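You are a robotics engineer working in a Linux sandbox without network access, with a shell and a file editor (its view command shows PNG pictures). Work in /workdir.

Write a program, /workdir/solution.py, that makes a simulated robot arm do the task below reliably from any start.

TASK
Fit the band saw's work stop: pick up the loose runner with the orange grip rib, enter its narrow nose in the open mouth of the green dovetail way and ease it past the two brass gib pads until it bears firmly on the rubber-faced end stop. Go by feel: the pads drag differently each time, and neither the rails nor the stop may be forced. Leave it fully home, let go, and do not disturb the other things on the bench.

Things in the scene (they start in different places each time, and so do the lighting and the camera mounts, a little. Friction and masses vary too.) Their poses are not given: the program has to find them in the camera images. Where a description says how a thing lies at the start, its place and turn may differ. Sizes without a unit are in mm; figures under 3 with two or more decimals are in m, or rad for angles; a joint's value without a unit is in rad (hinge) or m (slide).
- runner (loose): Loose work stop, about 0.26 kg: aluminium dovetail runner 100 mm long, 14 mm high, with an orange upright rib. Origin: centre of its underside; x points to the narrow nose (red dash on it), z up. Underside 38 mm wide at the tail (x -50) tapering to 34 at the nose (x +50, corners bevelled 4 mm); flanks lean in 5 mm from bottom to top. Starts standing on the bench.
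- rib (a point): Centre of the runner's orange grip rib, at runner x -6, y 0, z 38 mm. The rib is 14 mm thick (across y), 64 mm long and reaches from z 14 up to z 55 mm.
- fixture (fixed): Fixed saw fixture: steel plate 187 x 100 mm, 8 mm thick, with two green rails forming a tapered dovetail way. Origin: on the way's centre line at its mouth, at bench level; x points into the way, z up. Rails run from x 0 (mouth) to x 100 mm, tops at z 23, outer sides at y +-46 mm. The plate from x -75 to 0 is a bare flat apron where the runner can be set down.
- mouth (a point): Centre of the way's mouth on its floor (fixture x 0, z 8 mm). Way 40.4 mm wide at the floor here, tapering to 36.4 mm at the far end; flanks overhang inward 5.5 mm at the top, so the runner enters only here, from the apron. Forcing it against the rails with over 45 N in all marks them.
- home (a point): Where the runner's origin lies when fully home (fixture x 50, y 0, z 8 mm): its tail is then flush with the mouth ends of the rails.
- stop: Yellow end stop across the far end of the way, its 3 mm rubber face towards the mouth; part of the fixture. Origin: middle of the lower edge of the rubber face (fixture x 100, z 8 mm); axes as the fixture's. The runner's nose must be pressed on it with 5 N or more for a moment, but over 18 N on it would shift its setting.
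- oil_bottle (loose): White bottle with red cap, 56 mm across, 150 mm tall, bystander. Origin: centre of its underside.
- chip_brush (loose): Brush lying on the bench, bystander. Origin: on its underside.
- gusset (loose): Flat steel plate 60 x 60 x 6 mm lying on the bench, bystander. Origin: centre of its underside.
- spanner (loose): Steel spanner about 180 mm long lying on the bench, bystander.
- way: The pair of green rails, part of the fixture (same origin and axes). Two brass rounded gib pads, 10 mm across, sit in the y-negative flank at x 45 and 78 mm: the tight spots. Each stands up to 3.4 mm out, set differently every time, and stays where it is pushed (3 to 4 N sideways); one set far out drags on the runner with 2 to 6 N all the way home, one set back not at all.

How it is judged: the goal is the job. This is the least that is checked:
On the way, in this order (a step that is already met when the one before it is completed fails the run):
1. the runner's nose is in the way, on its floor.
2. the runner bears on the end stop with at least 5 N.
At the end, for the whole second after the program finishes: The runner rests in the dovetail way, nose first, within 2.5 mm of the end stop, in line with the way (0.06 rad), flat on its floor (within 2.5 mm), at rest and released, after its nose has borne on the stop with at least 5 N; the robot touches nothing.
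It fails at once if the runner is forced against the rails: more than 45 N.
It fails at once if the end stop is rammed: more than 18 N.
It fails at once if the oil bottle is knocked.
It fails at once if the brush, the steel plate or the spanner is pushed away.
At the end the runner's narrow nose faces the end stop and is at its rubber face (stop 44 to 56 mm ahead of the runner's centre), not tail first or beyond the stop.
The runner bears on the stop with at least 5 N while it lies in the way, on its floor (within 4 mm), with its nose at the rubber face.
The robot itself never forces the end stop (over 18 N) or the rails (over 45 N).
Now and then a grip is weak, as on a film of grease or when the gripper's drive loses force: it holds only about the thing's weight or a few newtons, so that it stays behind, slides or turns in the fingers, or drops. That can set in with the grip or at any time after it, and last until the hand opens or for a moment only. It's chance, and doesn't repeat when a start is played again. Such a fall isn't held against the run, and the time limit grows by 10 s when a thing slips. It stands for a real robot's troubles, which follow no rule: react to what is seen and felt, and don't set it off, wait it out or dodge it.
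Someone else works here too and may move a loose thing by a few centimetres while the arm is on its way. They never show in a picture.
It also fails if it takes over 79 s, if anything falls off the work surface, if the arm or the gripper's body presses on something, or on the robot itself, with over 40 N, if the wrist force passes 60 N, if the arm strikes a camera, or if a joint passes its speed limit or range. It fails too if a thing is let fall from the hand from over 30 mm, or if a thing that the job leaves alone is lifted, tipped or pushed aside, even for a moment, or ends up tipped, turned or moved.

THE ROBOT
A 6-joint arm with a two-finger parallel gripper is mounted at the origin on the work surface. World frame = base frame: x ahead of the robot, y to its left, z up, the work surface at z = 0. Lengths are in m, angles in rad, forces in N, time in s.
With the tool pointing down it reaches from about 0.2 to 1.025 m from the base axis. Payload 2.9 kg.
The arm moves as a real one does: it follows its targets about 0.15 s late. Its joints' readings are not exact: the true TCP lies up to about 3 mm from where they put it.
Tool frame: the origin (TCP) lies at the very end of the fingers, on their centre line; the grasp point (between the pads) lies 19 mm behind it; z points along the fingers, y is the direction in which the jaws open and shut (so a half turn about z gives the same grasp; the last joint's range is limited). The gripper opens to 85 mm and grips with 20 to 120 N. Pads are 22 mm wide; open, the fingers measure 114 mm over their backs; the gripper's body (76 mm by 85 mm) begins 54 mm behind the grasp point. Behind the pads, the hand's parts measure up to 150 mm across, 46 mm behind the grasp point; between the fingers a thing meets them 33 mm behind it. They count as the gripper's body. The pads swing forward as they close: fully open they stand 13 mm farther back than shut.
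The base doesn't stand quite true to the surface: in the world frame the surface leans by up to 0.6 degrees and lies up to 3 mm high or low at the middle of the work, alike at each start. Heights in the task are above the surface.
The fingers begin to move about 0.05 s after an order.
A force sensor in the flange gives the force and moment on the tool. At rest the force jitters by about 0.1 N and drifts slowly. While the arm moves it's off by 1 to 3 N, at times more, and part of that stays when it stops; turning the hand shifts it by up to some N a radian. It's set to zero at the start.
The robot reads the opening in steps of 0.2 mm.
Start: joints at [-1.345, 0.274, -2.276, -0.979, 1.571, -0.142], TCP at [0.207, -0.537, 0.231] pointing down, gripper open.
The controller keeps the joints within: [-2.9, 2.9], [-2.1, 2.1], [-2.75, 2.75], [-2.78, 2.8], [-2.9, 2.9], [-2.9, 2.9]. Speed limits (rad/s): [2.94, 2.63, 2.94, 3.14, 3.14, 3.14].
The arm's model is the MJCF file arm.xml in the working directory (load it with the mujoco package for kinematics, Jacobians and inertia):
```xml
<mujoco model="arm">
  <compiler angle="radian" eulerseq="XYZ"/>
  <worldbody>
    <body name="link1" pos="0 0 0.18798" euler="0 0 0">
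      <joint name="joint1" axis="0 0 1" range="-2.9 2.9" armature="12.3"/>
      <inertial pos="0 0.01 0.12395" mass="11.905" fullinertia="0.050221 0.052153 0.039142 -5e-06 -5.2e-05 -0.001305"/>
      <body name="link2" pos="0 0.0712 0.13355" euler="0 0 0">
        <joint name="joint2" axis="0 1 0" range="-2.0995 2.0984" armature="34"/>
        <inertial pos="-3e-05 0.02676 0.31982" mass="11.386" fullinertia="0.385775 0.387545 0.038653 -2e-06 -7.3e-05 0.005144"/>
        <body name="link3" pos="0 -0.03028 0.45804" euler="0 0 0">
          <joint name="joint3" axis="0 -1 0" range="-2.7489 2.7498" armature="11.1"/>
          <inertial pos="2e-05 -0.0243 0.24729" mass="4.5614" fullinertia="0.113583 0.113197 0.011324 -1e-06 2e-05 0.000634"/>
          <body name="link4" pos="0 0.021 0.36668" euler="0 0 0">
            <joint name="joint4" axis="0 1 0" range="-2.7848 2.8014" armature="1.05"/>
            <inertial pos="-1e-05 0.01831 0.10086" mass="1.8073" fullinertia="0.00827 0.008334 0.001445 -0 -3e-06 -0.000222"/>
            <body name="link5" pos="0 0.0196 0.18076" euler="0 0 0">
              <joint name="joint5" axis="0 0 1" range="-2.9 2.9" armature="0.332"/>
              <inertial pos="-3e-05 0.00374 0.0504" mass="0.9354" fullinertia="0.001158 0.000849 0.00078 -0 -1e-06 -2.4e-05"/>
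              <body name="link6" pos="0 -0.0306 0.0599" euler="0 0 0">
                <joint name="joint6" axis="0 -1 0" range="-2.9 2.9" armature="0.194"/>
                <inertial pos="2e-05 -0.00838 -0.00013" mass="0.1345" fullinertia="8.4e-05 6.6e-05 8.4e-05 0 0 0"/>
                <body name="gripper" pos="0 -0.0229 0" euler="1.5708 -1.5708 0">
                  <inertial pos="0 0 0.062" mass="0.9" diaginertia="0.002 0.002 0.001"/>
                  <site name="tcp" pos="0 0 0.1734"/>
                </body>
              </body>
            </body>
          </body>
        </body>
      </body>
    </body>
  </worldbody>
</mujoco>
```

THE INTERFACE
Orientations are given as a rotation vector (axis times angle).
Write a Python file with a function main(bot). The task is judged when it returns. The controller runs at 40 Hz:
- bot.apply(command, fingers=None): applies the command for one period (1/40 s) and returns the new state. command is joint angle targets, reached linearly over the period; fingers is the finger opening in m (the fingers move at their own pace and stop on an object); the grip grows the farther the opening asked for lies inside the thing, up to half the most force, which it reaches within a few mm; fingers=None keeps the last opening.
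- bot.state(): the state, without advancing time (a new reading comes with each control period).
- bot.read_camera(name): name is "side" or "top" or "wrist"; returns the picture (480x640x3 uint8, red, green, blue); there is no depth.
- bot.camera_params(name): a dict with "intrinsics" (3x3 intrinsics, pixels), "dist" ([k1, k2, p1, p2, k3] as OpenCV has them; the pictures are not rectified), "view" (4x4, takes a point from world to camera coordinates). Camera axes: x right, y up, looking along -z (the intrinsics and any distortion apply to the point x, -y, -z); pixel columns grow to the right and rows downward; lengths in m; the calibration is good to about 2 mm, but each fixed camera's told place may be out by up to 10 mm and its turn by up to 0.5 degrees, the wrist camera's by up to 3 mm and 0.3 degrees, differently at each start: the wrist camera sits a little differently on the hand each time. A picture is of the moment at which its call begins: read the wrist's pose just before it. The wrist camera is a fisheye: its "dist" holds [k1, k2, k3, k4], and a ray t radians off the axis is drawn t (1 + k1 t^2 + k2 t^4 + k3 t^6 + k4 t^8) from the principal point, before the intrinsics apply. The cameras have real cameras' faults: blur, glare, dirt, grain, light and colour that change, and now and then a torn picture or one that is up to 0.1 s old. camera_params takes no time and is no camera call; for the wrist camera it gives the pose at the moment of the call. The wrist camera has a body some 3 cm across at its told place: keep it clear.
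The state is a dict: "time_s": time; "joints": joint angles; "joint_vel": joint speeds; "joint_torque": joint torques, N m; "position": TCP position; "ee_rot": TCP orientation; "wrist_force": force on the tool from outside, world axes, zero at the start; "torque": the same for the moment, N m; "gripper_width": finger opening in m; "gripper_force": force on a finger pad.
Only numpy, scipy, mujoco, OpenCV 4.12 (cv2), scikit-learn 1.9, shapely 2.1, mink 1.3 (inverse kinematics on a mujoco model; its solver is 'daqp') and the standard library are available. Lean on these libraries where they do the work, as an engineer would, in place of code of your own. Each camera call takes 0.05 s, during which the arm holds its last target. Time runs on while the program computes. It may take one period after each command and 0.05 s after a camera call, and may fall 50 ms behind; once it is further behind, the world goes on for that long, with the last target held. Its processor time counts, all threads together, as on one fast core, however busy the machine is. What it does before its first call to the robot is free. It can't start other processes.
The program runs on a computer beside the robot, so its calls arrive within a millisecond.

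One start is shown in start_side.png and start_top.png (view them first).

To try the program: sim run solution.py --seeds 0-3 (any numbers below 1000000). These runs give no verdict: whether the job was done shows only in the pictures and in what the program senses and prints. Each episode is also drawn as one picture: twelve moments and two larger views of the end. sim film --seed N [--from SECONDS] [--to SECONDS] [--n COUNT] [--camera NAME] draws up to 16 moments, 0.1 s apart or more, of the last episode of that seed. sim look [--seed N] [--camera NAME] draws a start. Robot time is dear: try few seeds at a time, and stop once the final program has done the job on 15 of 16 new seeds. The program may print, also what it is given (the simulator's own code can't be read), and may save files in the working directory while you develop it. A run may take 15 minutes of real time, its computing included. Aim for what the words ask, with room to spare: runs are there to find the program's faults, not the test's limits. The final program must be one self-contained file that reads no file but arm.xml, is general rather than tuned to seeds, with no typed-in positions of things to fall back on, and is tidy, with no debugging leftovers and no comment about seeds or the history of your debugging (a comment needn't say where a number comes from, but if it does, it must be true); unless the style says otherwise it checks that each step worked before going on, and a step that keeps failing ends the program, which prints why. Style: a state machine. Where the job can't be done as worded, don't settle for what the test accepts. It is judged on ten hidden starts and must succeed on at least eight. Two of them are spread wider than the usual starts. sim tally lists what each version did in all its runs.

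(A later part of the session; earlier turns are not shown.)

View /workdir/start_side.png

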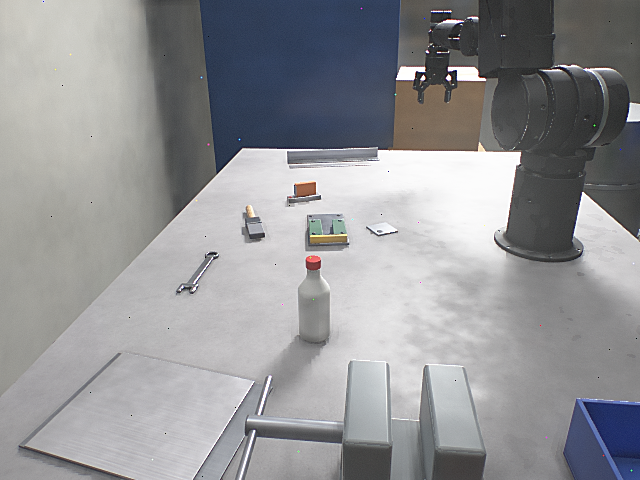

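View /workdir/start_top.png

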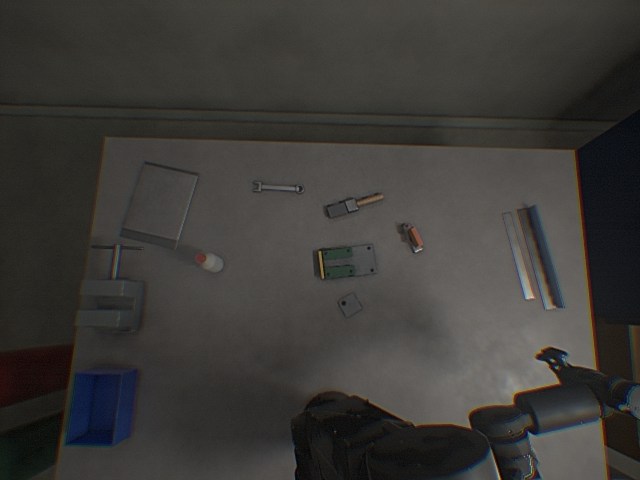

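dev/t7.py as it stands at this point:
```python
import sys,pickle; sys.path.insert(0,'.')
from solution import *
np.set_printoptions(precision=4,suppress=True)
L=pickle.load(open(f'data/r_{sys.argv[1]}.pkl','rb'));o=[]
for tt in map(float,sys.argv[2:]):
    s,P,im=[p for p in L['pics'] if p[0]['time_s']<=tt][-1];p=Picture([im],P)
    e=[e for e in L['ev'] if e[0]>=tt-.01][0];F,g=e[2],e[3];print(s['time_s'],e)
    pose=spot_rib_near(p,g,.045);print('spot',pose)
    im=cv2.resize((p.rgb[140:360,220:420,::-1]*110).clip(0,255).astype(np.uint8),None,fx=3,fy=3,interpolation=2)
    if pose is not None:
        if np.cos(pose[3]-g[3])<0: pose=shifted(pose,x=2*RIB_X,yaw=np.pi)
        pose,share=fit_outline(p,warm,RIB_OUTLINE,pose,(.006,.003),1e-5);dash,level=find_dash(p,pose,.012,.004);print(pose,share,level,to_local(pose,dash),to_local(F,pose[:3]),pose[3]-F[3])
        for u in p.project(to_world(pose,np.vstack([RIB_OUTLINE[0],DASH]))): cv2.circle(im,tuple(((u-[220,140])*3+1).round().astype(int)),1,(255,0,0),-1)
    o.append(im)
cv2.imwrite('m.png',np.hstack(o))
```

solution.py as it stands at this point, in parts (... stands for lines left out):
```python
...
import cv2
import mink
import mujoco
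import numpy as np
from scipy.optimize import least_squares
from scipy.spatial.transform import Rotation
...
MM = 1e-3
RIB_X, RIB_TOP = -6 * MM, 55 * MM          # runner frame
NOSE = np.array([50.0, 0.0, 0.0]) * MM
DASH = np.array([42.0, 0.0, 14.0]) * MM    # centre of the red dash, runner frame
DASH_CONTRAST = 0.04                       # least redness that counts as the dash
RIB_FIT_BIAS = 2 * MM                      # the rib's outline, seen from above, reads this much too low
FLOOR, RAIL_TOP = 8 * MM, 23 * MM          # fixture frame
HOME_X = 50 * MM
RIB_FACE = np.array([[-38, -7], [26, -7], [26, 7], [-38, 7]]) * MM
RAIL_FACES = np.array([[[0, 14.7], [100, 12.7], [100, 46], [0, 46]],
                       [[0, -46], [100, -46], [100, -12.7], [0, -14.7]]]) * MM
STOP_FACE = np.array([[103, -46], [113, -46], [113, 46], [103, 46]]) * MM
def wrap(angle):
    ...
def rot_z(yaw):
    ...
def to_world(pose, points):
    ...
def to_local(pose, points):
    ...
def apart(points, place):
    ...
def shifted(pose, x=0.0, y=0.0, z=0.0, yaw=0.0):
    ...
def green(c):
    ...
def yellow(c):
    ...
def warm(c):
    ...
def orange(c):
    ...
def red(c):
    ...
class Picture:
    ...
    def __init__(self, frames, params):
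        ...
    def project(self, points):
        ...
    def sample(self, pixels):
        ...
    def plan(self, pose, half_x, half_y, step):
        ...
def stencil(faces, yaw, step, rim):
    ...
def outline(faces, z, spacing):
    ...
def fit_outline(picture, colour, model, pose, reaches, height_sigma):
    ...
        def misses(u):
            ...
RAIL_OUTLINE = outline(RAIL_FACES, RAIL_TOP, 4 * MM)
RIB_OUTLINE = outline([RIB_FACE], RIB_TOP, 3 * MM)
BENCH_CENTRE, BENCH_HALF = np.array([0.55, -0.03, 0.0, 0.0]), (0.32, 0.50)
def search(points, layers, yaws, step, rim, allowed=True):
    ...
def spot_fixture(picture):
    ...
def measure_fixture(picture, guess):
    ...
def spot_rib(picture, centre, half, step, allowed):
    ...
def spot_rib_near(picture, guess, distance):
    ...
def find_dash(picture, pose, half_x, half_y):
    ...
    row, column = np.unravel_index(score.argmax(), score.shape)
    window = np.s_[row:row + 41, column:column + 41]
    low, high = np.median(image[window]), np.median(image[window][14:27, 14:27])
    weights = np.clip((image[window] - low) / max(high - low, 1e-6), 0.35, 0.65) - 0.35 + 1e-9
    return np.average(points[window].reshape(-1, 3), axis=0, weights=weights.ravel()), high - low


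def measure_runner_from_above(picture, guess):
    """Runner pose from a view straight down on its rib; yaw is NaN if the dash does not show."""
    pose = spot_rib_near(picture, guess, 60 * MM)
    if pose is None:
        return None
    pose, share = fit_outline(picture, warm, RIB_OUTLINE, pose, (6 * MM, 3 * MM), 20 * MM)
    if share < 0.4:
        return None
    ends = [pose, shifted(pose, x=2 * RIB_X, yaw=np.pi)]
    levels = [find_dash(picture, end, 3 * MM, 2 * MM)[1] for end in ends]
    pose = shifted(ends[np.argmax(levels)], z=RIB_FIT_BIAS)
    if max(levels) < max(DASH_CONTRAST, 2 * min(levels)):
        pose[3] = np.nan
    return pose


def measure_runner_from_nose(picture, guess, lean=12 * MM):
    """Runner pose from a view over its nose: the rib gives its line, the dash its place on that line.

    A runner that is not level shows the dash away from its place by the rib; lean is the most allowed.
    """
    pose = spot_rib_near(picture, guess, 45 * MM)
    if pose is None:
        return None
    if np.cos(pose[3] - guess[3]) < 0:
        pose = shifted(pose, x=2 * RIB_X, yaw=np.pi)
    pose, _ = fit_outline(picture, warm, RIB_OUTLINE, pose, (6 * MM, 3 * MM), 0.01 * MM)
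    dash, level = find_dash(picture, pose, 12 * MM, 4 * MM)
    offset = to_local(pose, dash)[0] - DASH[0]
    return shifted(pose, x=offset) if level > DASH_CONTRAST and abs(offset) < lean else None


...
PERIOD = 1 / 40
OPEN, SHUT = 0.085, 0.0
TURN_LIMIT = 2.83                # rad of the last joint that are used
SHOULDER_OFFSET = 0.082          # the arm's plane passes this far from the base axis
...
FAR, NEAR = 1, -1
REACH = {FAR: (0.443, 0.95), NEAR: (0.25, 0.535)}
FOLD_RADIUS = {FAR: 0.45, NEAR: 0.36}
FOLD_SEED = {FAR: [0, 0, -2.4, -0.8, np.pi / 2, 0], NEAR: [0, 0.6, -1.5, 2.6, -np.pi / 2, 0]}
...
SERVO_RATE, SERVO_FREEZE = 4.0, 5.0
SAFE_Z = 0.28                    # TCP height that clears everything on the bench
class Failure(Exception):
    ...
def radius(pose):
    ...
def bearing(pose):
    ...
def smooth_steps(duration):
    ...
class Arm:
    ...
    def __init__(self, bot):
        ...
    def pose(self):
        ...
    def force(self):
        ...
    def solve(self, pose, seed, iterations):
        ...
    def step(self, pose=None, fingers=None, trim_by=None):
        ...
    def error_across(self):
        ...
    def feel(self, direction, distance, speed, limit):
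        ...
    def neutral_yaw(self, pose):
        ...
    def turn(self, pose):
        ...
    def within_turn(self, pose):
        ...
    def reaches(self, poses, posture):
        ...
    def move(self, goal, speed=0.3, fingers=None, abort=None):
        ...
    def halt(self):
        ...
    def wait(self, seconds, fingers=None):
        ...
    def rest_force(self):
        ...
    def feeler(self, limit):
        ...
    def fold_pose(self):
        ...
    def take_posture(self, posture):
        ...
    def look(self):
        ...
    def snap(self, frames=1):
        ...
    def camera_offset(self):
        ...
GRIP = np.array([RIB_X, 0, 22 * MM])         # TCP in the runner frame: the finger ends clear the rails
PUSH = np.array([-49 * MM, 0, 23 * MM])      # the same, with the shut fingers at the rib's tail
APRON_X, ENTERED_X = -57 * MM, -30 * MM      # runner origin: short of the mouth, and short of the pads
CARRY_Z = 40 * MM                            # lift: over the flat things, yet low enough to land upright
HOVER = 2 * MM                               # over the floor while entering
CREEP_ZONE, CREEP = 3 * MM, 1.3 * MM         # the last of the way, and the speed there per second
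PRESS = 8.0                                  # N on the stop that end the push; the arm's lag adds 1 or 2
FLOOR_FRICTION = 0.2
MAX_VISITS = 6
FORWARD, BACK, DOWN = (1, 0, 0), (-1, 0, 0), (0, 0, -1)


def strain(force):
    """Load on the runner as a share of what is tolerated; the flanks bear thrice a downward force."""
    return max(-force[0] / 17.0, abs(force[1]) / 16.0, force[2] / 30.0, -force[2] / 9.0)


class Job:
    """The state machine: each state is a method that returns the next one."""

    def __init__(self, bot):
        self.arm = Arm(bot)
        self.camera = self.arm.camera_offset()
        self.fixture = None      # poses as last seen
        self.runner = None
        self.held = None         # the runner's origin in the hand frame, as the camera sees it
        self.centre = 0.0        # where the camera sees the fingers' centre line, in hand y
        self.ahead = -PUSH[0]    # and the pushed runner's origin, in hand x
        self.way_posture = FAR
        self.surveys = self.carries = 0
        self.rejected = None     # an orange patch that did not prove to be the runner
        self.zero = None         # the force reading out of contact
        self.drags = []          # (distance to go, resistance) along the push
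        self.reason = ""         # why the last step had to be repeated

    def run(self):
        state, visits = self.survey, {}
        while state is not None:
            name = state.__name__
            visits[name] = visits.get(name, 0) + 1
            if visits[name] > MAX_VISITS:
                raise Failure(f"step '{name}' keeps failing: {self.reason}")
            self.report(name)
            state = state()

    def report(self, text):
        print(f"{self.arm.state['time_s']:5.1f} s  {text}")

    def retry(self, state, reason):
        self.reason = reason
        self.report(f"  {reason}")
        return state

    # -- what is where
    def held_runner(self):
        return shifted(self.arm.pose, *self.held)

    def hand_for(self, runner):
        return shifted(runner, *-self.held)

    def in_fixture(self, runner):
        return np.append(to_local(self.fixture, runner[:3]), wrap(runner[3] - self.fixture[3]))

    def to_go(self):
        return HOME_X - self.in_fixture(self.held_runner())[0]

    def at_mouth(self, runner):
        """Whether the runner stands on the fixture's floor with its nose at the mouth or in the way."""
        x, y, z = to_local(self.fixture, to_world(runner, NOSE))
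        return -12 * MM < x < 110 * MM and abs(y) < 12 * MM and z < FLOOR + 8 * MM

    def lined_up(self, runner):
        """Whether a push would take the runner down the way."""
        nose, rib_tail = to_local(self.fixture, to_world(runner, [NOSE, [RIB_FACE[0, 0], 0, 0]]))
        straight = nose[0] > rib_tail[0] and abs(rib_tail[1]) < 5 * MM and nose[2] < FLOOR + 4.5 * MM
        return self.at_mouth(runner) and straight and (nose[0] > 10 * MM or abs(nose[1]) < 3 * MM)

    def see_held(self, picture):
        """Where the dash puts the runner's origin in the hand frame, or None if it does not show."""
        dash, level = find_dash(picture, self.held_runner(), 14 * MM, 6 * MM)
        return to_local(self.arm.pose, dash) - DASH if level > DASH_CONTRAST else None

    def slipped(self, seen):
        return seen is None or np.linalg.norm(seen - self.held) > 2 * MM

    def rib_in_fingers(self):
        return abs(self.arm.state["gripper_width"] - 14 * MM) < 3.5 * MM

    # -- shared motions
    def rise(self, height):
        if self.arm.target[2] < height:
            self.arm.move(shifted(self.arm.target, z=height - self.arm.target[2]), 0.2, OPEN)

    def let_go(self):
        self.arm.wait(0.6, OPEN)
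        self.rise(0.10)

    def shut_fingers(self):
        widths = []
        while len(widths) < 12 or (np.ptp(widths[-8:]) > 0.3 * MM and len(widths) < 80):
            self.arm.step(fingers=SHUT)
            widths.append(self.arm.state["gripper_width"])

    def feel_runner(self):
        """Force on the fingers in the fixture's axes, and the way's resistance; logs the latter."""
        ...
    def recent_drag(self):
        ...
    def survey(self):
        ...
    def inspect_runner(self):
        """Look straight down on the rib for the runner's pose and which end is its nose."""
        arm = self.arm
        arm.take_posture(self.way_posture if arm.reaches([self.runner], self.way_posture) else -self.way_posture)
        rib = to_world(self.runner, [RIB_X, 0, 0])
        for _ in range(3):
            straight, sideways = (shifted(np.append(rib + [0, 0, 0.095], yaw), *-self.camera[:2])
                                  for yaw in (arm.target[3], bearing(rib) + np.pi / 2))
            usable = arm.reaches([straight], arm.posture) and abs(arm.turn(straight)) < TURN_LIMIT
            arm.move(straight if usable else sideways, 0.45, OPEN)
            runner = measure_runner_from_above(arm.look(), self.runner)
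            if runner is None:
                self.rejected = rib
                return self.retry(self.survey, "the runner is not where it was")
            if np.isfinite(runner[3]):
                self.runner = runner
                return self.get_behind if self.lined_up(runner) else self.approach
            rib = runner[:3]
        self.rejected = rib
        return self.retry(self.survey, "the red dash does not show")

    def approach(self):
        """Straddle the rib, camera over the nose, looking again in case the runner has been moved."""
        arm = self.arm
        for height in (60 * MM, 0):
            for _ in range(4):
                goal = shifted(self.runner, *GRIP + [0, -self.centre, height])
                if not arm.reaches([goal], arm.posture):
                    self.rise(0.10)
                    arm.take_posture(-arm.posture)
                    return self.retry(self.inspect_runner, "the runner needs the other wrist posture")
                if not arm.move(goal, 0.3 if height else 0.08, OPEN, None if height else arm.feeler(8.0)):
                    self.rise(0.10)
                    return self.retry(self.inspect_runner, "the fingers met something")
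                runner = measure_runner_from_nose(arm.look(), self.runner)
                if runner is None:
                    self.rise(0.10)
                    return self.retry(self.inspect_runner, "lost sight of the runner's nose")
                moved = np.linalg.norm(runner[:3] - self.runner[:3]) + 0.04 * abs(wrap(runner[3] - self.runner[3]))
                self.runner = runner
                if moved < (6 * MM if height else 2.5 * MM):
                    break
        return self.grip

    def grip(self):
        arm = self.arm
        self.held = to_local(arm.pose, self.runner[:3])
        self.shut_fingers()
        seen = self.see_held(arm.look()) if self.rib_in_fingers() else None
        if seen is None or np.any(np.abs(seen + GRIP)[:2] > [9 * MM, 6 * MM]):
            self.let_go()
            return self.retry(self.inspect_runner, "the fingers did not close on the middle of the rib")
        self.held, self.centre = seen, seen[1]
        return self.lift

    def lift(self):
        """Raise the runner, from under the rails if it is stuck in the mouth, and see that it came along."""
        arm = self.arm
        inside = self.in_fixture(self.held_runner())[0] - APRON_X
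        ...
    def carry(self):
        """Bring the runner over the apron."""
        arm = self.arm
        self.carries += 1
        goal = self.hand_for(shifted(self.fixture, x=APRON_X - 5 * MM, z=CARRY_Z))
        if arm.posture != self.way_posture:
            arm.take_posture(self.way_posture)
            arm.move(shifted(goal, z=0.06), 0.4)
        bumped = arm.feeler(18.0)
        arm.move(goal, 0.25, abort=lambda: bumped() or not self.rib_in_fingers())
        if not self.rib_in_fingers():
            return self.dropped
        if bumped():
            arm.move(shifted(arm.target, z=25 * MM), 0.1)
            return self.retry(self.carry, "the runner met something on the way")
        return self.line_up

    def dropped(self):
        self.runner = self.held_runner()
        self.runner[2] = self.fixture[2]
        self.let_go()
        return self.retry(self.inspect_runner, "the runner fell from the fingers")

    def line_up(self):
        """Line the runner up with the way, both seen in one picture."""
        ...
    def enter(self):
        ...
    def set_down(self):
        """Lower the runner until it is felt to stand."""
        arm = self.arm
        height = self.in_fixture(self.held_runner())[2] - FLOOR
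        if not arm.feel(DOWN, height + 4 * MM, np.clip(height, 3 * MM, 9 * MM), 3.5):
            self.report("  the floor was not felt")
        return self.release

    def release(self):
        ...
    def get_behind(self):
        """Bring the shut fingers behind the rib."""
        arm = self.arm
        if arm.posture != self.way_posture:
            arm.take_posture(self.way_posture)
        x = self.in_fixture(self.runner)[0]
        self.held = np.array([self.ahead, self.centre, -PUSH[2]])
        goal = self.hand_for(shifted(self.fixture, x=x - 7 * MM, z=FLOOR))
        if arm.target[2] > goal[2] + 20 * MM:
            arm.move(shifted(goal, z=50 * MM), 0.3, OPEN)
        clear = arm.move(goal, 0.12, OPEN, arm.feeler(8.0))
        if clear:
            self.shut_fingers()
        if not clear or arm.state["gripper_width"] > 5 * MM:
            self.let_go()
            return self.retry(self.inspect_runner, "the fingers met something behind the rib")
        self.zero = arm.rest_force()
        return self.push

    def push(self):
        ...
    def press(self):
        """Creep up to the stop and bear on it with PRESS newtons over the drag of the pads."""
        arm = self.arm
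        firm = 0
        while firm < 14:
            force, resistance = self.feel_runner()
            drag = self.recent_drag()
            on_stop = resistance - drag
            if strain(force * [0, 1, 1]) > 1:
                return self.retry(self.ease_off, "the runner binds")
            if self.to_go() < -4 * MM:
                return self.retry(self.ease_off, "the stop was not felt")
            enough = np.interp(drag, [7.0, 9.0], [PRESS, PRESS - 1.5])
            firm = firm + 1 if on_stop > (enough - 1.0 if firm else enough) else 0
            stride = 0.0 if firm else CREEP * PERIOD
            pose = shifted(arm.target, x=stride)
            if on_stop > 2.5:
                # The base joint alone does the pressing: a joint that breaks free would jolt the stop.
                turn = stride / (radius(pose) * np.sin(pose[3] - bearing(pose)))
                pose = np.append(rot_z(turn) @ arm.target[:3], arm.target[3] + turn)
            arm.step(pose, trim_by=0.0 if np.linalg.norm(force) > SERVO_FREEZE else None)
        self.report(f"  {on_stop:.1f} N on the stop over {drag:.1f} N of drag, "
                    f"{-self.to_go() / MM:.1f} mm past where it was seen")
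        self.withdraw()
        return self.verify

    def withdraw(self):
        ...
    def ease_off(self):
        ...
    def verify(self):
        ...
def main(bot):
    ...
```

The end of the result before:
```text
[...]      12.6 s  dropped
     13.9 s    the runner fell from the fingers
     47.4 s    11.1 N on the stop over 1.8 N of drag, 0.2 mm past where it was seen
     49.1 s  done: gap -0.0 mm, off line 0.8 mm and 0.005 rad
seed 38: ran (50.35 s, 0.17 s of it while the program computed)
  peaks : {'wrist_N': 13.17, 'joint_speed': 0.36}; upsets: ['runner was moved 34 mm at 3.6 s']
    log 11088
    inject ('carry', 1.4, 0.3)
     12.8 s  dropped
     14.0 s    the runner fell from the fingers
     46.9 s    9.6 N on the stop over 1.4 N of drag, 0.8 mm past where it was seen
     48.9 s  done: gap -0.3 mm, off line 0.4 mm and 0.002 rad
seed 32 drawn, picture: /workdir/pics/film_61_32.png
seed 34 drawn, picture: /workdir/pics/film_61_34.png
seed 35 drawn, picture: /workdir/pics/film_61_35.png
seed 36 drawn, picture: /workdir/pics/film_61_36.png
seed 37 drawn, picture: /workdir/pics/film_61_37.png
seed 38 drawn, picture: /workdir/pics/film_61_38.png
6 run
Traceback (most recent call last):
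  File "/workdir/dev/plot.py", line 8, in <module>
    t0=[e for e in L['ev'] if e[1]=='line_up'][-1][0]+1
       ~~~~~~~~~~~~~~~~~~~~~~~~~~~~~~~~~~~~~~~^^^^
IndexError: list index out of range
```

```bash
cd /workdir; cat > dev/t11.py <<'E'
import sys,pickle,glob; sys.path.insert(0,'.')
from solution import *
np.set_printoptions(precision=1,suppress=True)
for f in sys.argv[1:]:
    L=pickle.load(open(f'data/r_{f}.pkl','rb'));print(f)
    for s,P,im in L['pics']:
        e=[e for e in L['ev'] if e[0]<=s['time_s']-.01][-1]
        if e[1] in('lift','line_up','enter'):
            x=Rotation.from_rotvec(s['ee_rot']).apply([1,0,0]);h=np.append(s['position'],np.arctan2(x[1],x[0]))
            d,l=find_dash(Picture([im],P),shifted(h,*e[4]),.014,.006)
            g=[x for x in L['ev'] if x[1]=='grip' and x[0]<s['time_s']][-1][0];s0=[x[2] for x in L['states'] if x[2]['time_s']>=g][0]
            print('  ',round(s['time_s'],1),e[1],'shift',(to_local(h,d)-DASH-e[4])*1e3,'dFz %.1f'%(s['wrist_force'][2]-s0['wrist_force'][2]),'grip N %.1f'%s['gripper_force'],'w %.1f'%(s['gripper_width']*1e3))
E
python dev/t11.py 79536 95816 99216; python dev/t7.py 95816 24 25.9 28
```

View /workdir/m.png

```text
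79536
   11.4 lift shift [ 3.7 -0.2 -0. ] dFz 0.2 grip N 8.6 w 13.7
   19.1 lift shift [3.9 0.  0. ] dFz -0.0 grip N 5.7 w 13.9
   27.0 lift shift [ 0.  -0.1 -0. ] dFz -3.0 grip N 58.3 w 13.1
   29.6 line_up shift [ 4.3 -0.6  0. ] dFz -0.2 grip N 0.0 w 18.3
   37.6 lift shift [ 0.  -0.1 -0. ] dFz -2.8 grip N 60.3 w 13.3
   39.3 line_up shift [ 0.1 -0.  -0. ] dFz -2.7 grip N 60.3 w 13.3
95816
   12.2 lift shift [ 0.  0. -0.] dFz -2.9 grip N 58.3 w 13.3
   23.1 line_up shift [ 0.8  0.4 -0. ] dFz 5.8 grip N 59.1 w 11.5
   32.7 lift shift [-0. -0.  0.] dFz -3.7 grip N 58.3 w 13.3
   34.5 line_up shift [-0.1 -0.  -0. ] dFz -3.0 grip N 58.3 w 13.3
99216
   17.4 lift shift [ 0. -0.  0.] dFz -4.0 grip N 58.4 w 13.1
   21.5 line_up shift [ 0.1 -0.1  0. ] dFz -4.3 grip N 58.4 w 13.1
   25.4 enter shift [-0.1  0.   0. ] dFz -3.6 grip N 58.4 w 13.1
23.0667 (24.4167, '  the runner touched down early', array([0.4391, 0.1267, 0.0017, 1.4989]), array([ 0.6088, -0.2967,  0.0019,  2.6254]), array([ 0.0063, -0.0009, -0.0224]))
spot [ 0.6369 -0.273   0.0019  1.9199]
[ 0.6328 -0.2743  0.0019  1.8826] 0.0 0.010233056 [0.0345 0.0015 0.014 ] [-0.386  -0.222   0.0001] 0.38362461897787803
25.1417 (25.9417, '  the runner does not stand in line with the way', array([0.4391, 0.1267, 0.0017, 1.4989]), array([0.4371, 0.0699, 0.0097, 1.499 ]), array([ 0.0063, -0.0009, -0.0224]))
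spot [0.4407 0.0668 0.0097 1.3963]
[0.4393 0.0648 0.0097 1.4549] 1.0 0.45624524 [ 0.0418 -0.0002  0.014 ] [-0.0617 -0.0046  0.008 ] -0.04402520721039038
27.1167 (30.4917, 'grip', array([0.4391, 0.1267, 0.0017, 1.4989]), array([0.4394, 0.0641, 0.0088, 1.4555]), array([ 0.0063, -0.0009, -0.0224]))
spot [0.4408 0.065  0.0088 1.3963]
[0.4395 0.0647 0.0088 1.4524] 1.0 0.4454443 [0.0425 0.0002 0.014 ] [-0.0618 -0.0049  0.0071] -0.046501816770666116
```

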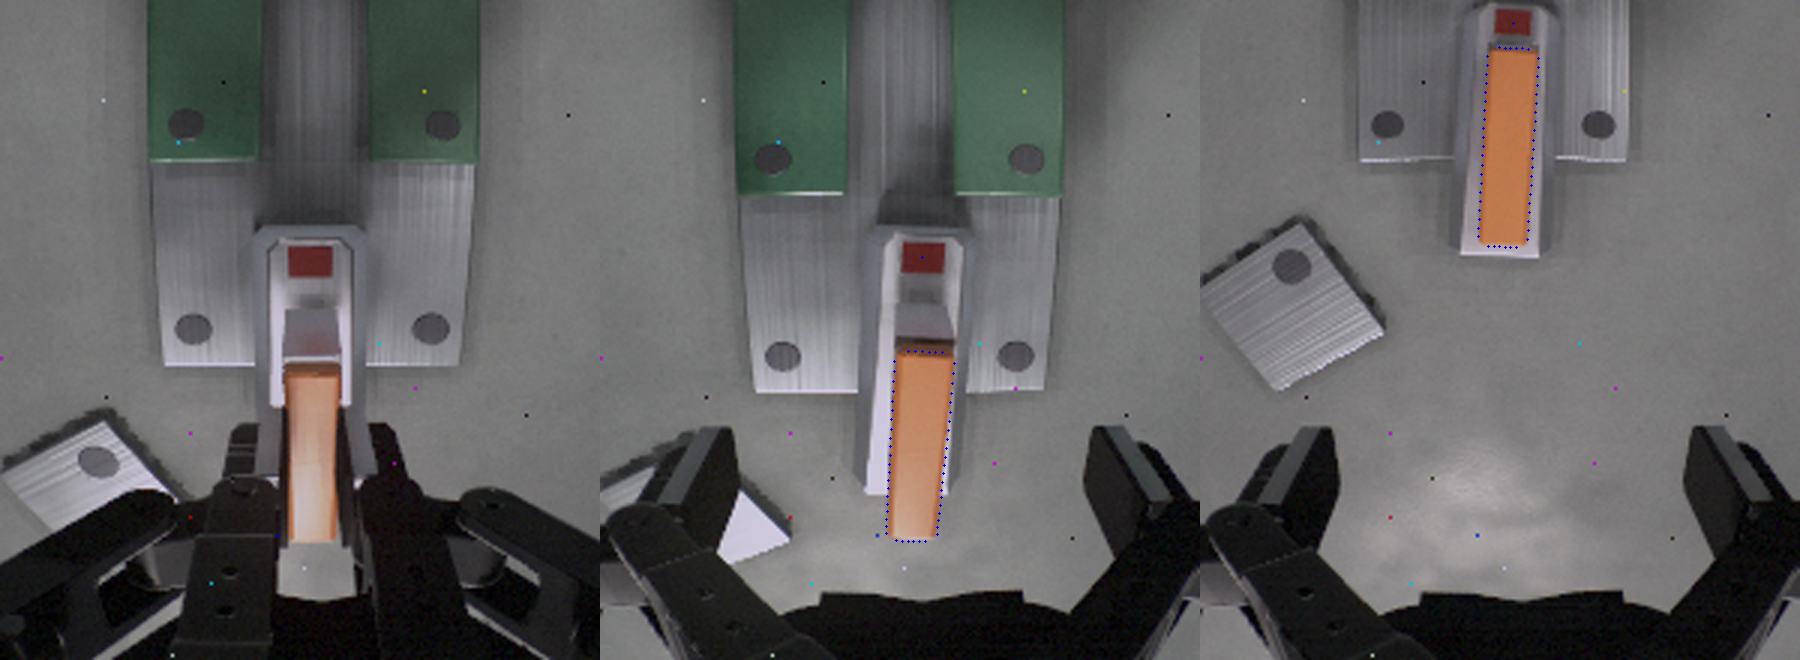

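```bash
cd /workdir; python - <<'E'
s=open('solution.py').read()
def rep(a,b):
    global s
    assert s.count(a)==1,(s.count(a),a)
    s=s.replace(a,b)
def between(a,b,new):
    global s
    i=s.index(a);j=s.index(b,i) if b else len(s);s=s[:i]+new+s[j:]
between("def measure_runner_from_above","def measure_runner_from_nose",'''def measure_runner_from_above(picture, rough):
    """Runner pose from a view straight down on its rib; the dash tells nose from tail."""
    pose, share = fit_outline(picture, warm, RIB_OUTLINE, rough, (6 * MM, 3 * MM), 20 * MM)
    ends = [pose, shifted(pose, x=2 * RIB_X, yaw=np.pi)]
    levels = [find_dash(picture, end, 3 * MM, 2 * MM)[1] for end in ends]
    if share < 0.4 or max(levels) < max(DASH_CONTRAST, 2 * min(levels)):
        return None
    return shifted(ends[np.argmax(levels)], z=RIB_FIT_BIAS)


''')
between("        rib = to_world(self.runner, [RIB_X, 0, 0])\n        for _ in range(3)","    def approach",'''        for height in (0.095, 0.095, 0.115):
            rib = to_world(self.runner, [RIB_X, 0, 0])
            arm.move(self.view_from_above(rib + [0, 0, height]), 0.45, OPEN)
            picture = arm.look()
            rough = spot_rib_near(picture, self.runner, 70 * MM)
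            if rough is None:
                break
            self.runner = rough
            runner = measure_runner_from_above(picture, rough)
            if runner is not None and (apart(runner, rib) < 25 * MM or height > 0.1):
                self.runner = runner
                return self.get_behind if self.lined_up(runner) else self.approach
        self.rejected = self.runner
        return self.retry(self.survey, "no upright runner where the orange was seen")

''')
rep('''    # -- shared motions
''','''    def view_from_above(self, place):
        """Hand pose at a place's height with the camera over it, unturned if the arm reaches so."""
        arm = self.arm
        for yaw in (arm.target[3], bearing(place) + np.pi / 2):
            pose = shifted(np.append(place, yaw), *-self.camera[:2])
            if arm.reaches([pose], arm.posture) and abs(arm.turn(pose)) < TURN_LIMIT:
                return pose
        pose[:2] *= np.clip(radius(pose), *REACH[arm.posture]) / radius(pose)
        return pose

    # -- shared motions
''')
rep('''self.retry(self.inspect_runner, "the runner needs the other''','''self.retry(self.approach, "the runner needs the other''')
rep('''        self.held, self.centre = seen, seen[1]
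        return self.lift
''','''        self.held, self.centre = seen, seen[1]
        if arm.state["gripper_force"] < FIRM_GRIP:
            self.runner = self.held_runner()
            arm.wait(0.6, OPEN)
            return self.retry(self.grip, "the grip is weak")
        return self.lift
''')
rep("FLOOR_FRICTION = 0.2\n","FIRM_GRIP = 25.0                             # N on a pad; a sound grip gives about 60\nFLOOR_FRICTION = 0.2\n")
rep("height + 4 * MM, np.clip","height + 7 * MM, np.clip")
rep("strain(force * [0, 1, 1])","strain(force * [0.7, 1, 1])")
rep('''        if arm.posture != self.way_posture:
            arm.take_posture(self.way_posture)
        x = self''','''        arm.take_posture(self.way_posture)
        x = self''')
rep("    def dropped(self):\n",'    def dropped(self):\n        """Get clear of a fallen runner and look for it below the hand."""\n')
rep("    def grip(self):\n",'    def grip(self):\n        """Close on the rib and note where the runner sits in the hand."""\n')
rep("    def shut_fingers(self):\n",'    def shut_fingers(self):\n        """Close the fingers and wait until they have stopped."""\n')
rep("MAX_VISITS = 6","MAX_VISITS = 7")
rep("            pose = shifted(arm.target, x=stride)\n","            pose = shifted(arm.target, x=stride)\n")
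rep("            enough = np.interp(drag","            # Under heavy drag, press less: the stop must be safe even if the drag passes over to it.\n            enough = np.interp(drag")
open('solution.py','w').write(s)
E
sed -n '1,/^class Job/p' solution.py; python -m pyflakes solution.py 2>/dev/null; awk 'length>120' solution.py
sim run solution.py --seeds 100-107 > o1.txt; grep -Ev "s  [a-z_]+$|printed:" o1.txt | sed 's/(forces smoothed.*limit)//'
```

```text
"""Fit the band saw's work stop: slide the runner into the dovetail way, up to the end stop.

The wrist camera finds the parts. The runner is picked up by its rib, entered in the mouth and set
on the way's floor. The joints stick and slip by as much as the dovetail's clearance, so from there
the shut fingers push on the rib and leave the guiding to the way. Floor and stop are found by feel.
"""
import cv2
import mink
import mujoco
import numpy as np
from scipy.optimize import least_squares
from scipy.spatial.transform import Rotation

# ---------------------------------------------------------------- the parts
MM = 1e-3
RIB_X, RIB_TOP = -6 * MM, 55 * MM          # runner frame
NOSE = np.array([50.0, 0.0, 0.0]) * MM
DASH = np.array([42.0, 0.0, 14.0]) * MM    # centre of the red dash, runner frame
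DASH_CONTRAST = 0.04                       # least redness that counts as the dash
RIB_FIT_BIAS = 2 * MM                      # the rib's outline, seen from above, reads this much too low
FLOOR, RAIL_TOP = 8 * MM, 23 * MM          # fixture frame
HOME_X = 50 * MM
RIB_FACE = np.array([[-38, -7], [26, -7], [26, 7], [-38, 7]]) * MM
RAIL_FACES = np.array([[[0, 14.7], [100, 12.7], [100, 46], [0, 46]],
                       [[0, -46], [100, -46], [100, -12.7], [0, -14.7]]]) * MM
STOP_FACE = np.array([[103, -46], [113, -46], [113, 46], [103, 46]]) * MM


# A pose is (x, y, z, yaw): everything here stands upright on the bench.
def wrap(angle):
    return (angle + np.pi) % (2 * np.pi) - np.pi


def rot_z(yaw):
    c, s = np.cos(yaw), np.sin(yaw)
    return np.array([[c, -s, 0], [s, c, 0], [0, 0, 1]])


def to_world(pose, points):
    return np.asarray(points) @ rot_z(pose[3]).T + pose[:3]


def to_local(pose, points):
    return (np.asarray(points) - pose[:3]) @ rot_z(pose[3])


def apart(points, place):
    """Distance along the bench."""
    return np.linalg.norm(points[..., :2] - place[:2], axis=-1)


def shifted(pose, x=0.0, y=0.0, z=0.0, yaw=0.0):
    """The pose moved along its own axes."""
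    return np.append(to_world(pose, [x, y, z]), pose[3] + yaw)


# ------------------------------------------------------------------- vision
def green(c):
    return np.maximum(c[..., 1] - np.maximum(c[..., 0], (c[..., 0] + c[..., 2]) / 2), 0)


def yellow(c):
    return np.minimum(c[..., 0], c[..., 1]) - c[..., 2]


def warm(c):
    return c[..., 0] - c[..., 2]


def orange(c):
    r_g, g_b = c[..., 0] - c[..., 1], c[..., 1] - c[..., 2]
    return np.minimum(r_g - 0.4 * np.maximum(g_b, 0), 2 * g_b)


def red(c):
    return c[..., 0] - c[..., 1] - 2 * np.maximum(c[..., 1] - c[..., 2], 0)


class Picture:
    """A wrist picture, scaled so that the grey bench reads (1, 1, 1)."""

    def __init__(self, frames, params):
        a, b, c = frames if len(frames) == 3 else frames * 3
        median = np.maximum(np.minimum(a, b), np.minimum(np.maximum(a, b), c))
        bench = np.median(median[70:280:4, 150:490:4], axis=(0, 1))
        self.rgb = median * (1 / np.maximum(bench, 1)).astype(np.float32)
        self.view = np.diag([1, -1, -1]) @ np.asarray(params["view"])[:3]
        self.intrinsics = np.asarray(params["intrinsics"], float)
        self.dist = np.asarray(params["dist"], float)

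    def project(self, points):
        rays = points.reshape(1, -1, 3) @ self.view[:, :3].T + self.view[:, 3]
        flat = rays[..., :2] / np.maximum(rays[..., 2:], 1e-3)
        pixels = cv2.fisheye.distortPoints(flat, self.intrinsics, self.dist)
        return pixels.reshape(points.shape[:-1] + (2,))

    def sample(self, pixels):
        return cv2.remap(self.rgb, pixels.astype(np.float32), None, cv2.INTER_LINEAR)

    def plan(self, pose, half_x, half_y, step):
        """The level plane through a pose as seen from above: (points, colours), indexed [y, x]."""
        x, y = np.meshgrid(np.arange(-half_x, half_x, step), np.arange(-half_y, half_y, step))
        points = to_world(pose, np.dstack([x, y, np.zeros_like(x)]))
        return points, self.sample(self.project(points))


def stencil(faces, yaw, step, rim):
    """Filter giving the mean over the turned faces less the mean over a rim round them."""
    half = int((np.linalg.norm(faces, axis=-1).max() + rim) / step) + 1
    corners = (faces @ rot_z(yaw)[:2, :2].T / step + half) * 16
    inside = np.zeros((2 * half + 1,) * 2, np.uint8)
    cv2.fillPoly(inside, list(np.round(corners).astype(np.int32)), 1, shift=4)
    near = cv2.distanceTransform(1 - inside, cv2.DIST_L2, 3) <= rim / step
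    around = near & (inside == 0)
    return (inside / inside.sum() - around / around.sum()).astype(np.float32)


def outline(faces, z, spacing):
    """Points along the sides of anticlockwise faces, their outward normals and their sides' numbers."""
    points, normals, sides = [], [], []
    for face in faces:
        for side in range(4):
            start, span = face[side], face[(side + 1) % 4] - face[side]
            length = np.linalg.norm(span)
            for along in np.linspace(3 * MM, length - 3 * MM, max(6, int(length / spacing))):
                points.append([*(start + span * along / length), z])
                normals.append([span[1] / length, -span[0] / length, 0])
                sides.append(side)
    return np.array(points), np.array(normals), np.array(sides)


def fit_outline(picture, colour, model, pose, reaches, height_sigma):
    """Pull a pose on to a colour's edges. Returns it and the share that fits on the worst side.

    A fifth unknown, the pixels by which blur shrinks the patch all round, keeps the height unbiased.
    """
    points, normals, sides = model
    first = unknowns = np.append(pose, 0.0)
    sigma = np.array([0.05, 0.05, height_sigma, 1.0, 1.0])
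    rows = np.arange(len(points))
    for reach in reaches:
        pose, offsets = unknowns[:4], np.linspace(-reach, reach, 41)
        lines = picture.project(to_world(pose, points[:, None] + offsets[:, None] * normals[:, None]))
        profile = cv2.GaussianBlur(colour(picture.sample(lines)), (0, 0), 2.0, sigmaY=0.5)
        fall = -np.gradient(profile, axis=1)
        peak = fall[:, 1:-1].argmax(axis=1) + 1
        before, top, after = (fall[rows, peak + i] for i in (-1, 0, 1))
        fraction = np.clip((after - before) / (2 * (2 * top - before - after) + 1e-9), -0.5, 0.5)
        edges = lines[rows, peak] + fraction[:, None] * (lines[rows, peak + 1] - lines[rows, peak])
        tangent = picture.project(to_world(pose, points + np.cross(normals, [0, 0, MM]))) - lines[:, 20]
        across = tangent[:, ::-1] * [1, -1] / (np.linalg.norm(tangent, axis=1, keepdims=True) + 1e-9)
        strong = top > 0.25 * np.percentile(top, 75)

        def misses(u):
            return ((picture.project(to_world(u[:4], points)) - edges) * across).sum(axis=1) - u[4]

        unknowns = least_squares(lambda u: np.append(misses(u)[strong], (u - first) / sigma), unknowns,
                                 loss="soft_l1", f_scale=0.4, x_scale=[MM, MM, MM, 0.02, 1], max_nfev=15).x
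    fits = strong & (np.abs(misses(unknowns)) < 1.5)
    return unknowns[:4], min(fits[sides == side].mean() for side in range(4))


RAIL_OUTLINE = outline(RAIL_FACES, RAIL_TOP, 4 * MM)
RIB_OUTLINE = outline([RIB_FACE], RIB_TOP, 3 * MM)
BENCH_CENTRE, BENCH_HALF = np.array([0.55, -0.03, 0.0, 0.0]), (0.32, 0.50)


def search(points, layers, yaws, step, rim, allowed=True):
    """Best (pose, score) for stencils laid on a plan; layers are (colour map, faces)."""
    best = (None, -np.inf)
    for yaw in yaws:
        score = np.min([cv2.filter2D(image, -1, stencil(faces, yaw, step, rim), borderType=cv2.BORDER_REPLICATE)
                        for image, faces in layers], axis=0) * allowed
        at = np.unravel_index(score.argmax(), score.shape)
        if score[at] > best[1]:
            best = (np.append(points[at], yaw), score[at])
    return best


def spot_fixture(picture):
    """Rough pose of the fixture: two green rails with the yellow stop across one end."""
    step, centre = 4 * MM, [HOME_X, 0]
    points, colours = picture.plan(shifted(BENCH_CENTRE, z=RAIL_TOP), *BENCH_HALF, step)
    layers = [(green(colours), RAIL_FACES - centre), (yellow(colours), STOP_FACE[None] - centre)]
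    pose, score = search(points, layers, np.radians(np.arange(0, 360, 10)), step, 12 * MM)
    pose = shifted(pose, x=-HOME_X, z=-RAIL_TOP)
    return fit_outline(picture, green, RAIL_OUTLINE, pose, (12 * MM, 8 * MM), 1 * MM)[0] if score > 0.025 else None


def measure_fixture(picture, guess):
    pose, share = fit_outline(picture, green, RAIL_OUTLINE, guess, (14 * MM, 6 * MM, 3 * MM), 20 * MM)
    return pose if share > 0.4 else None


def spot_rib(picture, centre, half, step, allowed):
    """Rough pose of the runner from its orange rib, at an allowed place; nose and tail not told apart."""
    points, colours = picture.plan(np.append(centre[:3] + [0, 0, RIB_TOP], 0), *half, step)
    layers = [(orange(colours), RIB_FACE[None] - [RIB_X, 0])]
    pose, score = search(points, layers, np.radians(np.arange(0, 180, 10)), step, 10 * MM, allowed(points))
    return shifted(pose, x=-RIB_X, z=-RIB_TOP) if score > 0.035 else None


def spot_rib_near(picture, guess, distance):
    rib, half = to_world(guess, [RIB_X, 0, 0]), distance + 40 * MM
    return spot_rib(picture, rib, (half, half), 2 * MM, lambda points: apart(points, rib) < distance)


def find_dash(picture, pose, half_x, half_y):
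    """World position of the red dash near where a runner pose puts it, and its contrast."""
    step = 0.5 * MM
    points, colours = picture.plan(shifted(pose, *DASH), half_x + 10 * MM, half_y + 10 * MM, step)
    image = np.maximum(red(cv2.GaussianBlur(colours, (0, 0), 1.0)), 0)
    score = (cv2.blur(image, (17, 15)) - cv2.blur(image, (37, 37)))[20:-20, 20:-20]
    row, column = np.unravel_index(score.argmax(), score.shape)
    window = np.s_[row:row + 41, column:column + 41]
    low, high = np.median(image[window]), np.median(image[window][14:27, 14:27])
    weights = np.clip((image[window] - low) / max(high - low, 1e-6), 0.35, 0.65) - 0.35 + 1e-9
    return np.average(points[window].reshape(-1, 3), axis=0, weights=weights.ravel()), high - low


def measure_runner_from_above(picture, rough):
    """Runner pose from a view straight down on its rib; the dash tells nose from tail."""
    pose, share = fit_outline(picture, warm, RIB_OUTLINE, rough, (6 * MM, 3 * MM), 20 * MM)
    ends = [pose, shifted(pose, x=2 * RIB_X, yaw=np.pi)]
    levels = [find_dash(picture, end, 3 * MM, 2 * MM)[1] for end in ends]
    if share < 0.4 or max(levels) < max(DASH_CONTRAST, 2 * min(levels)):
        return None
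    return shifted(ends[np.argmax(levels)], z=RIB_FIT_BIAS)


def measure_runner_from_nose(picture, guess, lean=12 * MM):
    """Runner pose from a view over its nose: the rib gives its line, the dash its place on that line.

    A runner that is not level shows the dash away from its place by the rib; lean is the most allowed.
    """
    pose = spot_rib_near(picture, guess, 45 * MM)
    if pose is None:
        return None
    if np.cos(pose[3] - guess[3]) < 0:
        pose = shifted(pose, x=2 * RIB_X, yaw=np.pi)
    pose, _ = fit_outline(picture, warm, RIB_OUTLINE, pose, (6 * MM, 3 * MM), 0.01 * MM)
    dash, level = find_dash(picture, pose, 12 * MM, 4 * MM)
    offset = to_local(pose, dash)[0] - DASH[0]
    return shifted(pose, x=offset) if level > DASH_CONTRAST and abs(offset) < lean else None


# ---------------------------------------------------------------------- arm
PERIOD = 1 / 40
OPEN, SHUT = 0.085, 0.0
TURN_LIMIT = 2.83                # rad of the last joint that are used
SHOULDER_OFFSET = 0.082          # the arm's plane passes this far from the base axis
# The wrist points away from the base (FAR) or is folded back towards it (NEAR).
FAR, NEAR = 1, -1
REACH = {FAR: (0.443, 0.95), NEAR: (0.25, 0.535)}
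FOLD_RADIUS = {FAR: 0.45, NEAR: 0.36}
FOLD_SEED = {FAR: [0, 0, -2.4, -0.8, np.pi / 2, 0], NEAR: [0, 0.6, -1.5, 2.6, -np.pi / 2, 0]}
# The joint servos' integrators (Ki/Kp in 1/s) stop while the hand bears on something (N).
SERVO_RATE, SERVO_FREEZE = 4.0, 5.0
SAFE_Z = 0.28                    # TCP height that clears everything on the bench


class Failure(Exception):
    """The job cannot go on."""


def radius(pose):
    return np.hypot(pose[0], pose[1])


def bearing(pose):
    return np.arctan2(pose[1], pose[0])


def smooth_steps(duration):
    u = np.linspace(0, 1, int(duration / PERIOD) + 2)[1:]
    return u ** 3 * (10 - 15 * u + 6 * u * u)


class Arm:
    """Moves the downward-pointing hand by poses; a hand pose's x axis points to the wrist camera."""

    def __init__(self, bot):
        self.bot = bot
        model = mujoco.MjModel.from_xml_path("arm.xml")
        model.jnt_range[:] *= 0.993
        self.kinematics = mink.Configuration(model)
        self.limits = [mink.ConfigurationLimit(model)]
        self.task = mink.FrameTask("tcp", "site", position_cost=1.0, orientation_cost=1.0)
        self.state = bot.state()
        self.joints = np.array(self.state["joints"])
        self.posture = FAR if self.joints[4] > 0 else NEAR
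        self.target = self.pose
        self.trim = np.zeros(6)

    @property
    def pose(self):
        x_axis = Rotation.from_rotvec(self.state["ee_rot"]).apply([1, 0, 0])
        return np.append(self.state["position"], np.arctan2(x_axis[1], x_axis[0]))

    @property
    def force(self):
        return np.array(self.state["wrist_force"])

    def solve(self, pose, seed, iterations):
        turn = mink.SO3.from_matrix(rot_z(pose[3]) @ np.diag([1, -1, -1]))
        self.task.set_target(mink.SE3.from_rotation_and_translation(turn, pose[:3]))
        self.kinematics.update(np.array(seed, float))
        for _ in range(iterations):
            velocity = mink.solve_ik(self.kinematics, [self.task], 1.0, "daqp", 1e-6, limits=self.limits)
            self.kinematics.integrate_inplace(velocity, 1.0)
        if np.linalg.norm(self.task.compute_error(self.kinematics)) > 0.02:
            raise Failure(f"the hand cannot reach {np.round(pose, 3)}")
        return self.kinematics.q.copy()

    def step(self, pose=None, fingers=None, trim_by=None):
        """One period towards a pose.

        In contact the servos no longer overcome their joints' friction. A trim on the targets can
        integrate a joint error in their place; without one the trim is handed back to them.
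        """
        if pose is not None:
            self.joints = self.solve(pose, self.joints, 2)
            self.target = pose
        error = -self.trim if trim_by is None else trim_by
        self.trim = np.clip(self.trim + SERVO_RATE * PERIOD * error, -0.012, 0.012)
        self.state = self.bot.apply(self.joints + self.trim, fingers)

    def error_across(self):
        """Joint error that takes the hand off its target's x axis."""
        along = to_local(self.target, self.pose[:3])[0]
        return self.solve(shifted(self.target, x=along), self.joints, 2) - self.state["joints"]

    def feel(self, direction, distance, speed, limit):
        """Move along a direction of the hand frame. True if a force stopped the hand on the way."""
        zero, strides = self.force, round(distance / speed / PERIOD)
        for stride in [speed * PERIOD] * strides + [0.0] * 10:
            self.step(shifted(self.target, *np.multiply(direction, stride)))
            force = (self.force - zero) @ rot_z(self.target[3])
            if -force @ direction > limit or np.linalg.norm(force) > 2 * limit:
                self.halt()
                return True
        return False

    def neutral_yaw(self, pose):
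        """Hand yaw at a place with the last joint in the middle of its range."""
        heading = bearing(pose) - np.arcsin(SHOULDER_OFFSET / radius(pose))
        return heading if self.posture == FAR else heading + np.pi

    def turn(self, pose):
        return wrap(pose[3] - self.neutral_yaw(pose))

    def within_turn(self, pose):
        """The pose, its yaw cut back to what the last joint can do."""
        return np.append(pose[:3], self.neutral_yaw(pose) + np.clip(self.turn(pose), -TURN_LIMIT, TURN_LIMIT))

    def reaches(self, poses, posture):
        low, high = REACH[posture]
        return all(low <= radius(pose) <= high for pose in poses)

    def move(self, goal, speed=0.3, fingers=None, abort=None):
        """Sweep round the base to a pose at a peak speed. False if abort() stopped it short."""
        start, end = (np.array([radius(p), bearing(p), p[2], self.turn(p)])
                      for p in (self.target, self.within_turn(goal)))
        distance, turn = np.linalg.norm(goal[:3] - self.target[:3]), abs(end[3] - start[3])
        duration = max(1.875 * distance / speed, 1.875 * turn / 2.0, 2.2 * distance ** 0.5, 0.9 * turn ** 0.5, 0.25)
        for u in smooth_steps(duration):
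            r, angle, z, twist = start + u * (end - start)
            place = [r * np.cos(angle), r * np.sin(angle), z]
            self.step(np.append(place, self.neutral_yaw(place) + twist), fingers)
            if abort is not None and abort():
                self.halt()
                return False
        self.wait(0.2)
        return True

    def halt(self):
        """Drop the distance by which the target leads the hand."""
        self.step(self.pose)

    def wait(self, seconds, fingers=None):
        for _ in range(round(seconds / PERIOD)):
            self.step(fingers=fingers)

    def rest_force(self):
        readings = []
        for _ in range(8):
            self.step()
            readings.append(self.force)
        return np.mean(readings, axis=0)

    def feeler(self, limit):
        """A test for the force having changed by more than a limit from what it is now."""
        start = self.force
        return lambda: np.linalg.norm(self.force - start) > limit

    def fold_pose(self):
        place = [FOLD_RADIUS[self.posture], -0.05, SAFE_Z]
        return np.append(place, self.neutral_yaw(place))

    def take_posture(self, posture):
        """Fold or unfold the wrist, high over the bench."""
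        if posture == self.posture:
            return
        pose = self.fold_pose()
        rise = self.target.copy()
        rise[:2] *= FOLD_RADIUS[self.posture] / radius(rise)
        rise[2] = SAFE_Z
        self.move(rise, 0.5)
        self.move(pose, 0.5)
        self.posture = posture
        pose = self.fold_pose()
        start, end = self.joints, self.solve(pose, FOLD_SEED[posture], 12)
        for u in smooth_steps(2.9):
            self.joints = start + u * (end - start)
            self.step()
        self.target = pose

    def look(self):
        """A picture taken at rest; the median of three frames rejects a torn one."""
        for _ in range(24):
            self.step()
            if np.abs(self.state["joint_vel"]).max() < 0.004:
                break
        self.wait(0.05)
        return self.snap(3)

    def snap(self, frames=1):
        params = self.bot.camera_params("wrist")
        return Picture([self.bot.read_camera("wrist") for _ in range(frames)], params)

    def camera_offset(self):
        """The wrist camera's place in the hand frame."""
        view = np.asarray(self.bot.camera_params("wrist")["view"])
        return to_local(self.pose, np.linalg.inv(view)[:3, 3])


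# ---------------------------------------------------------------------- job
GRIP = np.array([RIB_X, 0, 22 * MM])         # TCP in the runner frame: the finger ends clear the rails
PUSH = np.array([-49 * MM, 0, 23 * MM])      # the same, with the shut fingers at the rib's tail
APRON_X, ENTERED_X = -57 * MM, -30 * MM      # runner origin: short of the mouth, and short of the pads
CARRY_Z = 40 * MM                            # lift: over the flat things, yet low enough to land upright
HOVER = 2 * MM                               # over the floor while entering
CREEP_ZONE, CREEP = 3 * MM, 1.3 * MM         # the last of the way, and the speed there per second
PRESS = 8.0                                  # N on the stop that end the push; the arm's lag adds 1 or 2
FIRM_GRIP = 25.0                             # N on a pad; a sound grip gives about 60
FLOOR_FRICTION = 0.2
MAX_VISITS = 7
FORWARD, BACK, DOWN = (1, 0, 0), (-1, 0, 0), (0, 0, -1)


def strain(force):
    """Load on the runner as a share of what is tolerated; the flanks bear thrice a downward force."""
    return max(-force[0] / 17.0, abs(force[1]) / 16.0, force[2] / 30.0, -force[2] / 9.0)


class Job:
seed 100: ran (44.73 s, 0.15 s of it while the program computed)
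  peaks : {'wrist_N': 17.8, 'joint_speed': 0.63}
     41.5 s    9.6 N on the stop over 4.9 N of drag, 0.5 mm past where it was seen
     43.3 s  done: gap 0.3 mm, off line 0.5 mm and 0.011 rad
seed 101: ran (46.12 s, 0.17 s of it while the program computed)
  peaks : {'wrist_N': 10.51, 'joint_speed': 0.63}
     42.9 s    9.2 N on the stop over 1.3 N of drag, 0.6 mm past where it was seen
     44.7 s  done: gap -0.3 mm, off line 0.6 mm and 0.009 rad
seed 102: ran (45.63 s, 0.16 s of it while the program computed)
  peaks : {'wrist_N': 13.12, 'joint_speed': 0.71}; upsets: ['runner was moved 26 mm at 3.4 s']
     42.6 s    9.6 N on the stop over 3.6 N of drag, 0.2 mm past where it was seen
     44.2 s  done: gap 0.3 mm, off line 0.8 mm and -0.001 rad
seed 103: ran (41.94 s, 0.17 s of it while the program computed)
  peaks : {'wrist_N': 15.46, 'joint_speed': 0.61}; upsets: ['runner was moved 18 mm at 3.6 s']
     38.8 s    9.1 N on the stop over 4.0 N of drag, 0.6 mm past where it was seen
     40.5 s  done: gap 0.0 mm, off line 0.7 mm and 0.003 rad
seed 104: ran (40.35 s, 0.17 s of it while the program computed)
  peaks : {'wrist_N': 12.77, 'joint_speed': 0.48}
     37.2 s    9.1 N on the stop over 0.9 N of drag, 0.5 mm past where it was seen
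     38.9 s  done: gap -0.1 mm, off line 0.9 mm and 0.003 rad
seed 105: ran (42.49 s, 0.17 s of it while the program computed)
  peaks : {'wrist_N': 10.5, 'joint_speed': 0.62}; upsets: ['runner was moved 29 mm at 3.5 s']
     39.3 s    8.6 N on the stop over 2.4 N of drag, 0.5 mm past where it was seen
     41.0 s  done: gap -0.1 mm, off line 0.4 mm and 0.009 rad
seed 106: ran (41.87 s, 0.17 s of it while the program computed)
  peaks : {'wrist_N': 9.27, 'joint_speed': 0.63}
     38.8 s    8.7 N on the stop over 1.0 N of drag, 0.5 mm past where it was seen
     40.4 s  done: gap -0.3 mm, off line 0.2 mm and 0.002 rad
seed 107: ran (41.51 s, 0.16 s of it while the program computed)
  peaks : {'wrist_N': 15.54, 'joint_speed': 0.47}
     38.4 s    9.0 N on the stop over 4.6 N of drag, 0.4 mm past where it was seen
     40.1 s  done: gap 0.1 mm, off line 0.7 mm and -0.001 rad
seed 100 drawn, picture: /workdir/pics/film_69_100.png
seed 101 drawn, picture: /workdir/pics/film_69_101.png
seed 102 drawn, picture: /workdir/pics/film_69_102.png
seed 103 drawn, picture: /workdir/pics/film_69_103.png
seed 104 drawn, picture: /workdir/pics/film_69_104.png
seed 105 drawn, picture: /workdir/pics/film_69_105.png
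seed 106 drawn, picture: /workdir/pics/film_69_106.png
seed 107 drawn, picture: /workdir/pics/film_69_107.png
8 run
```

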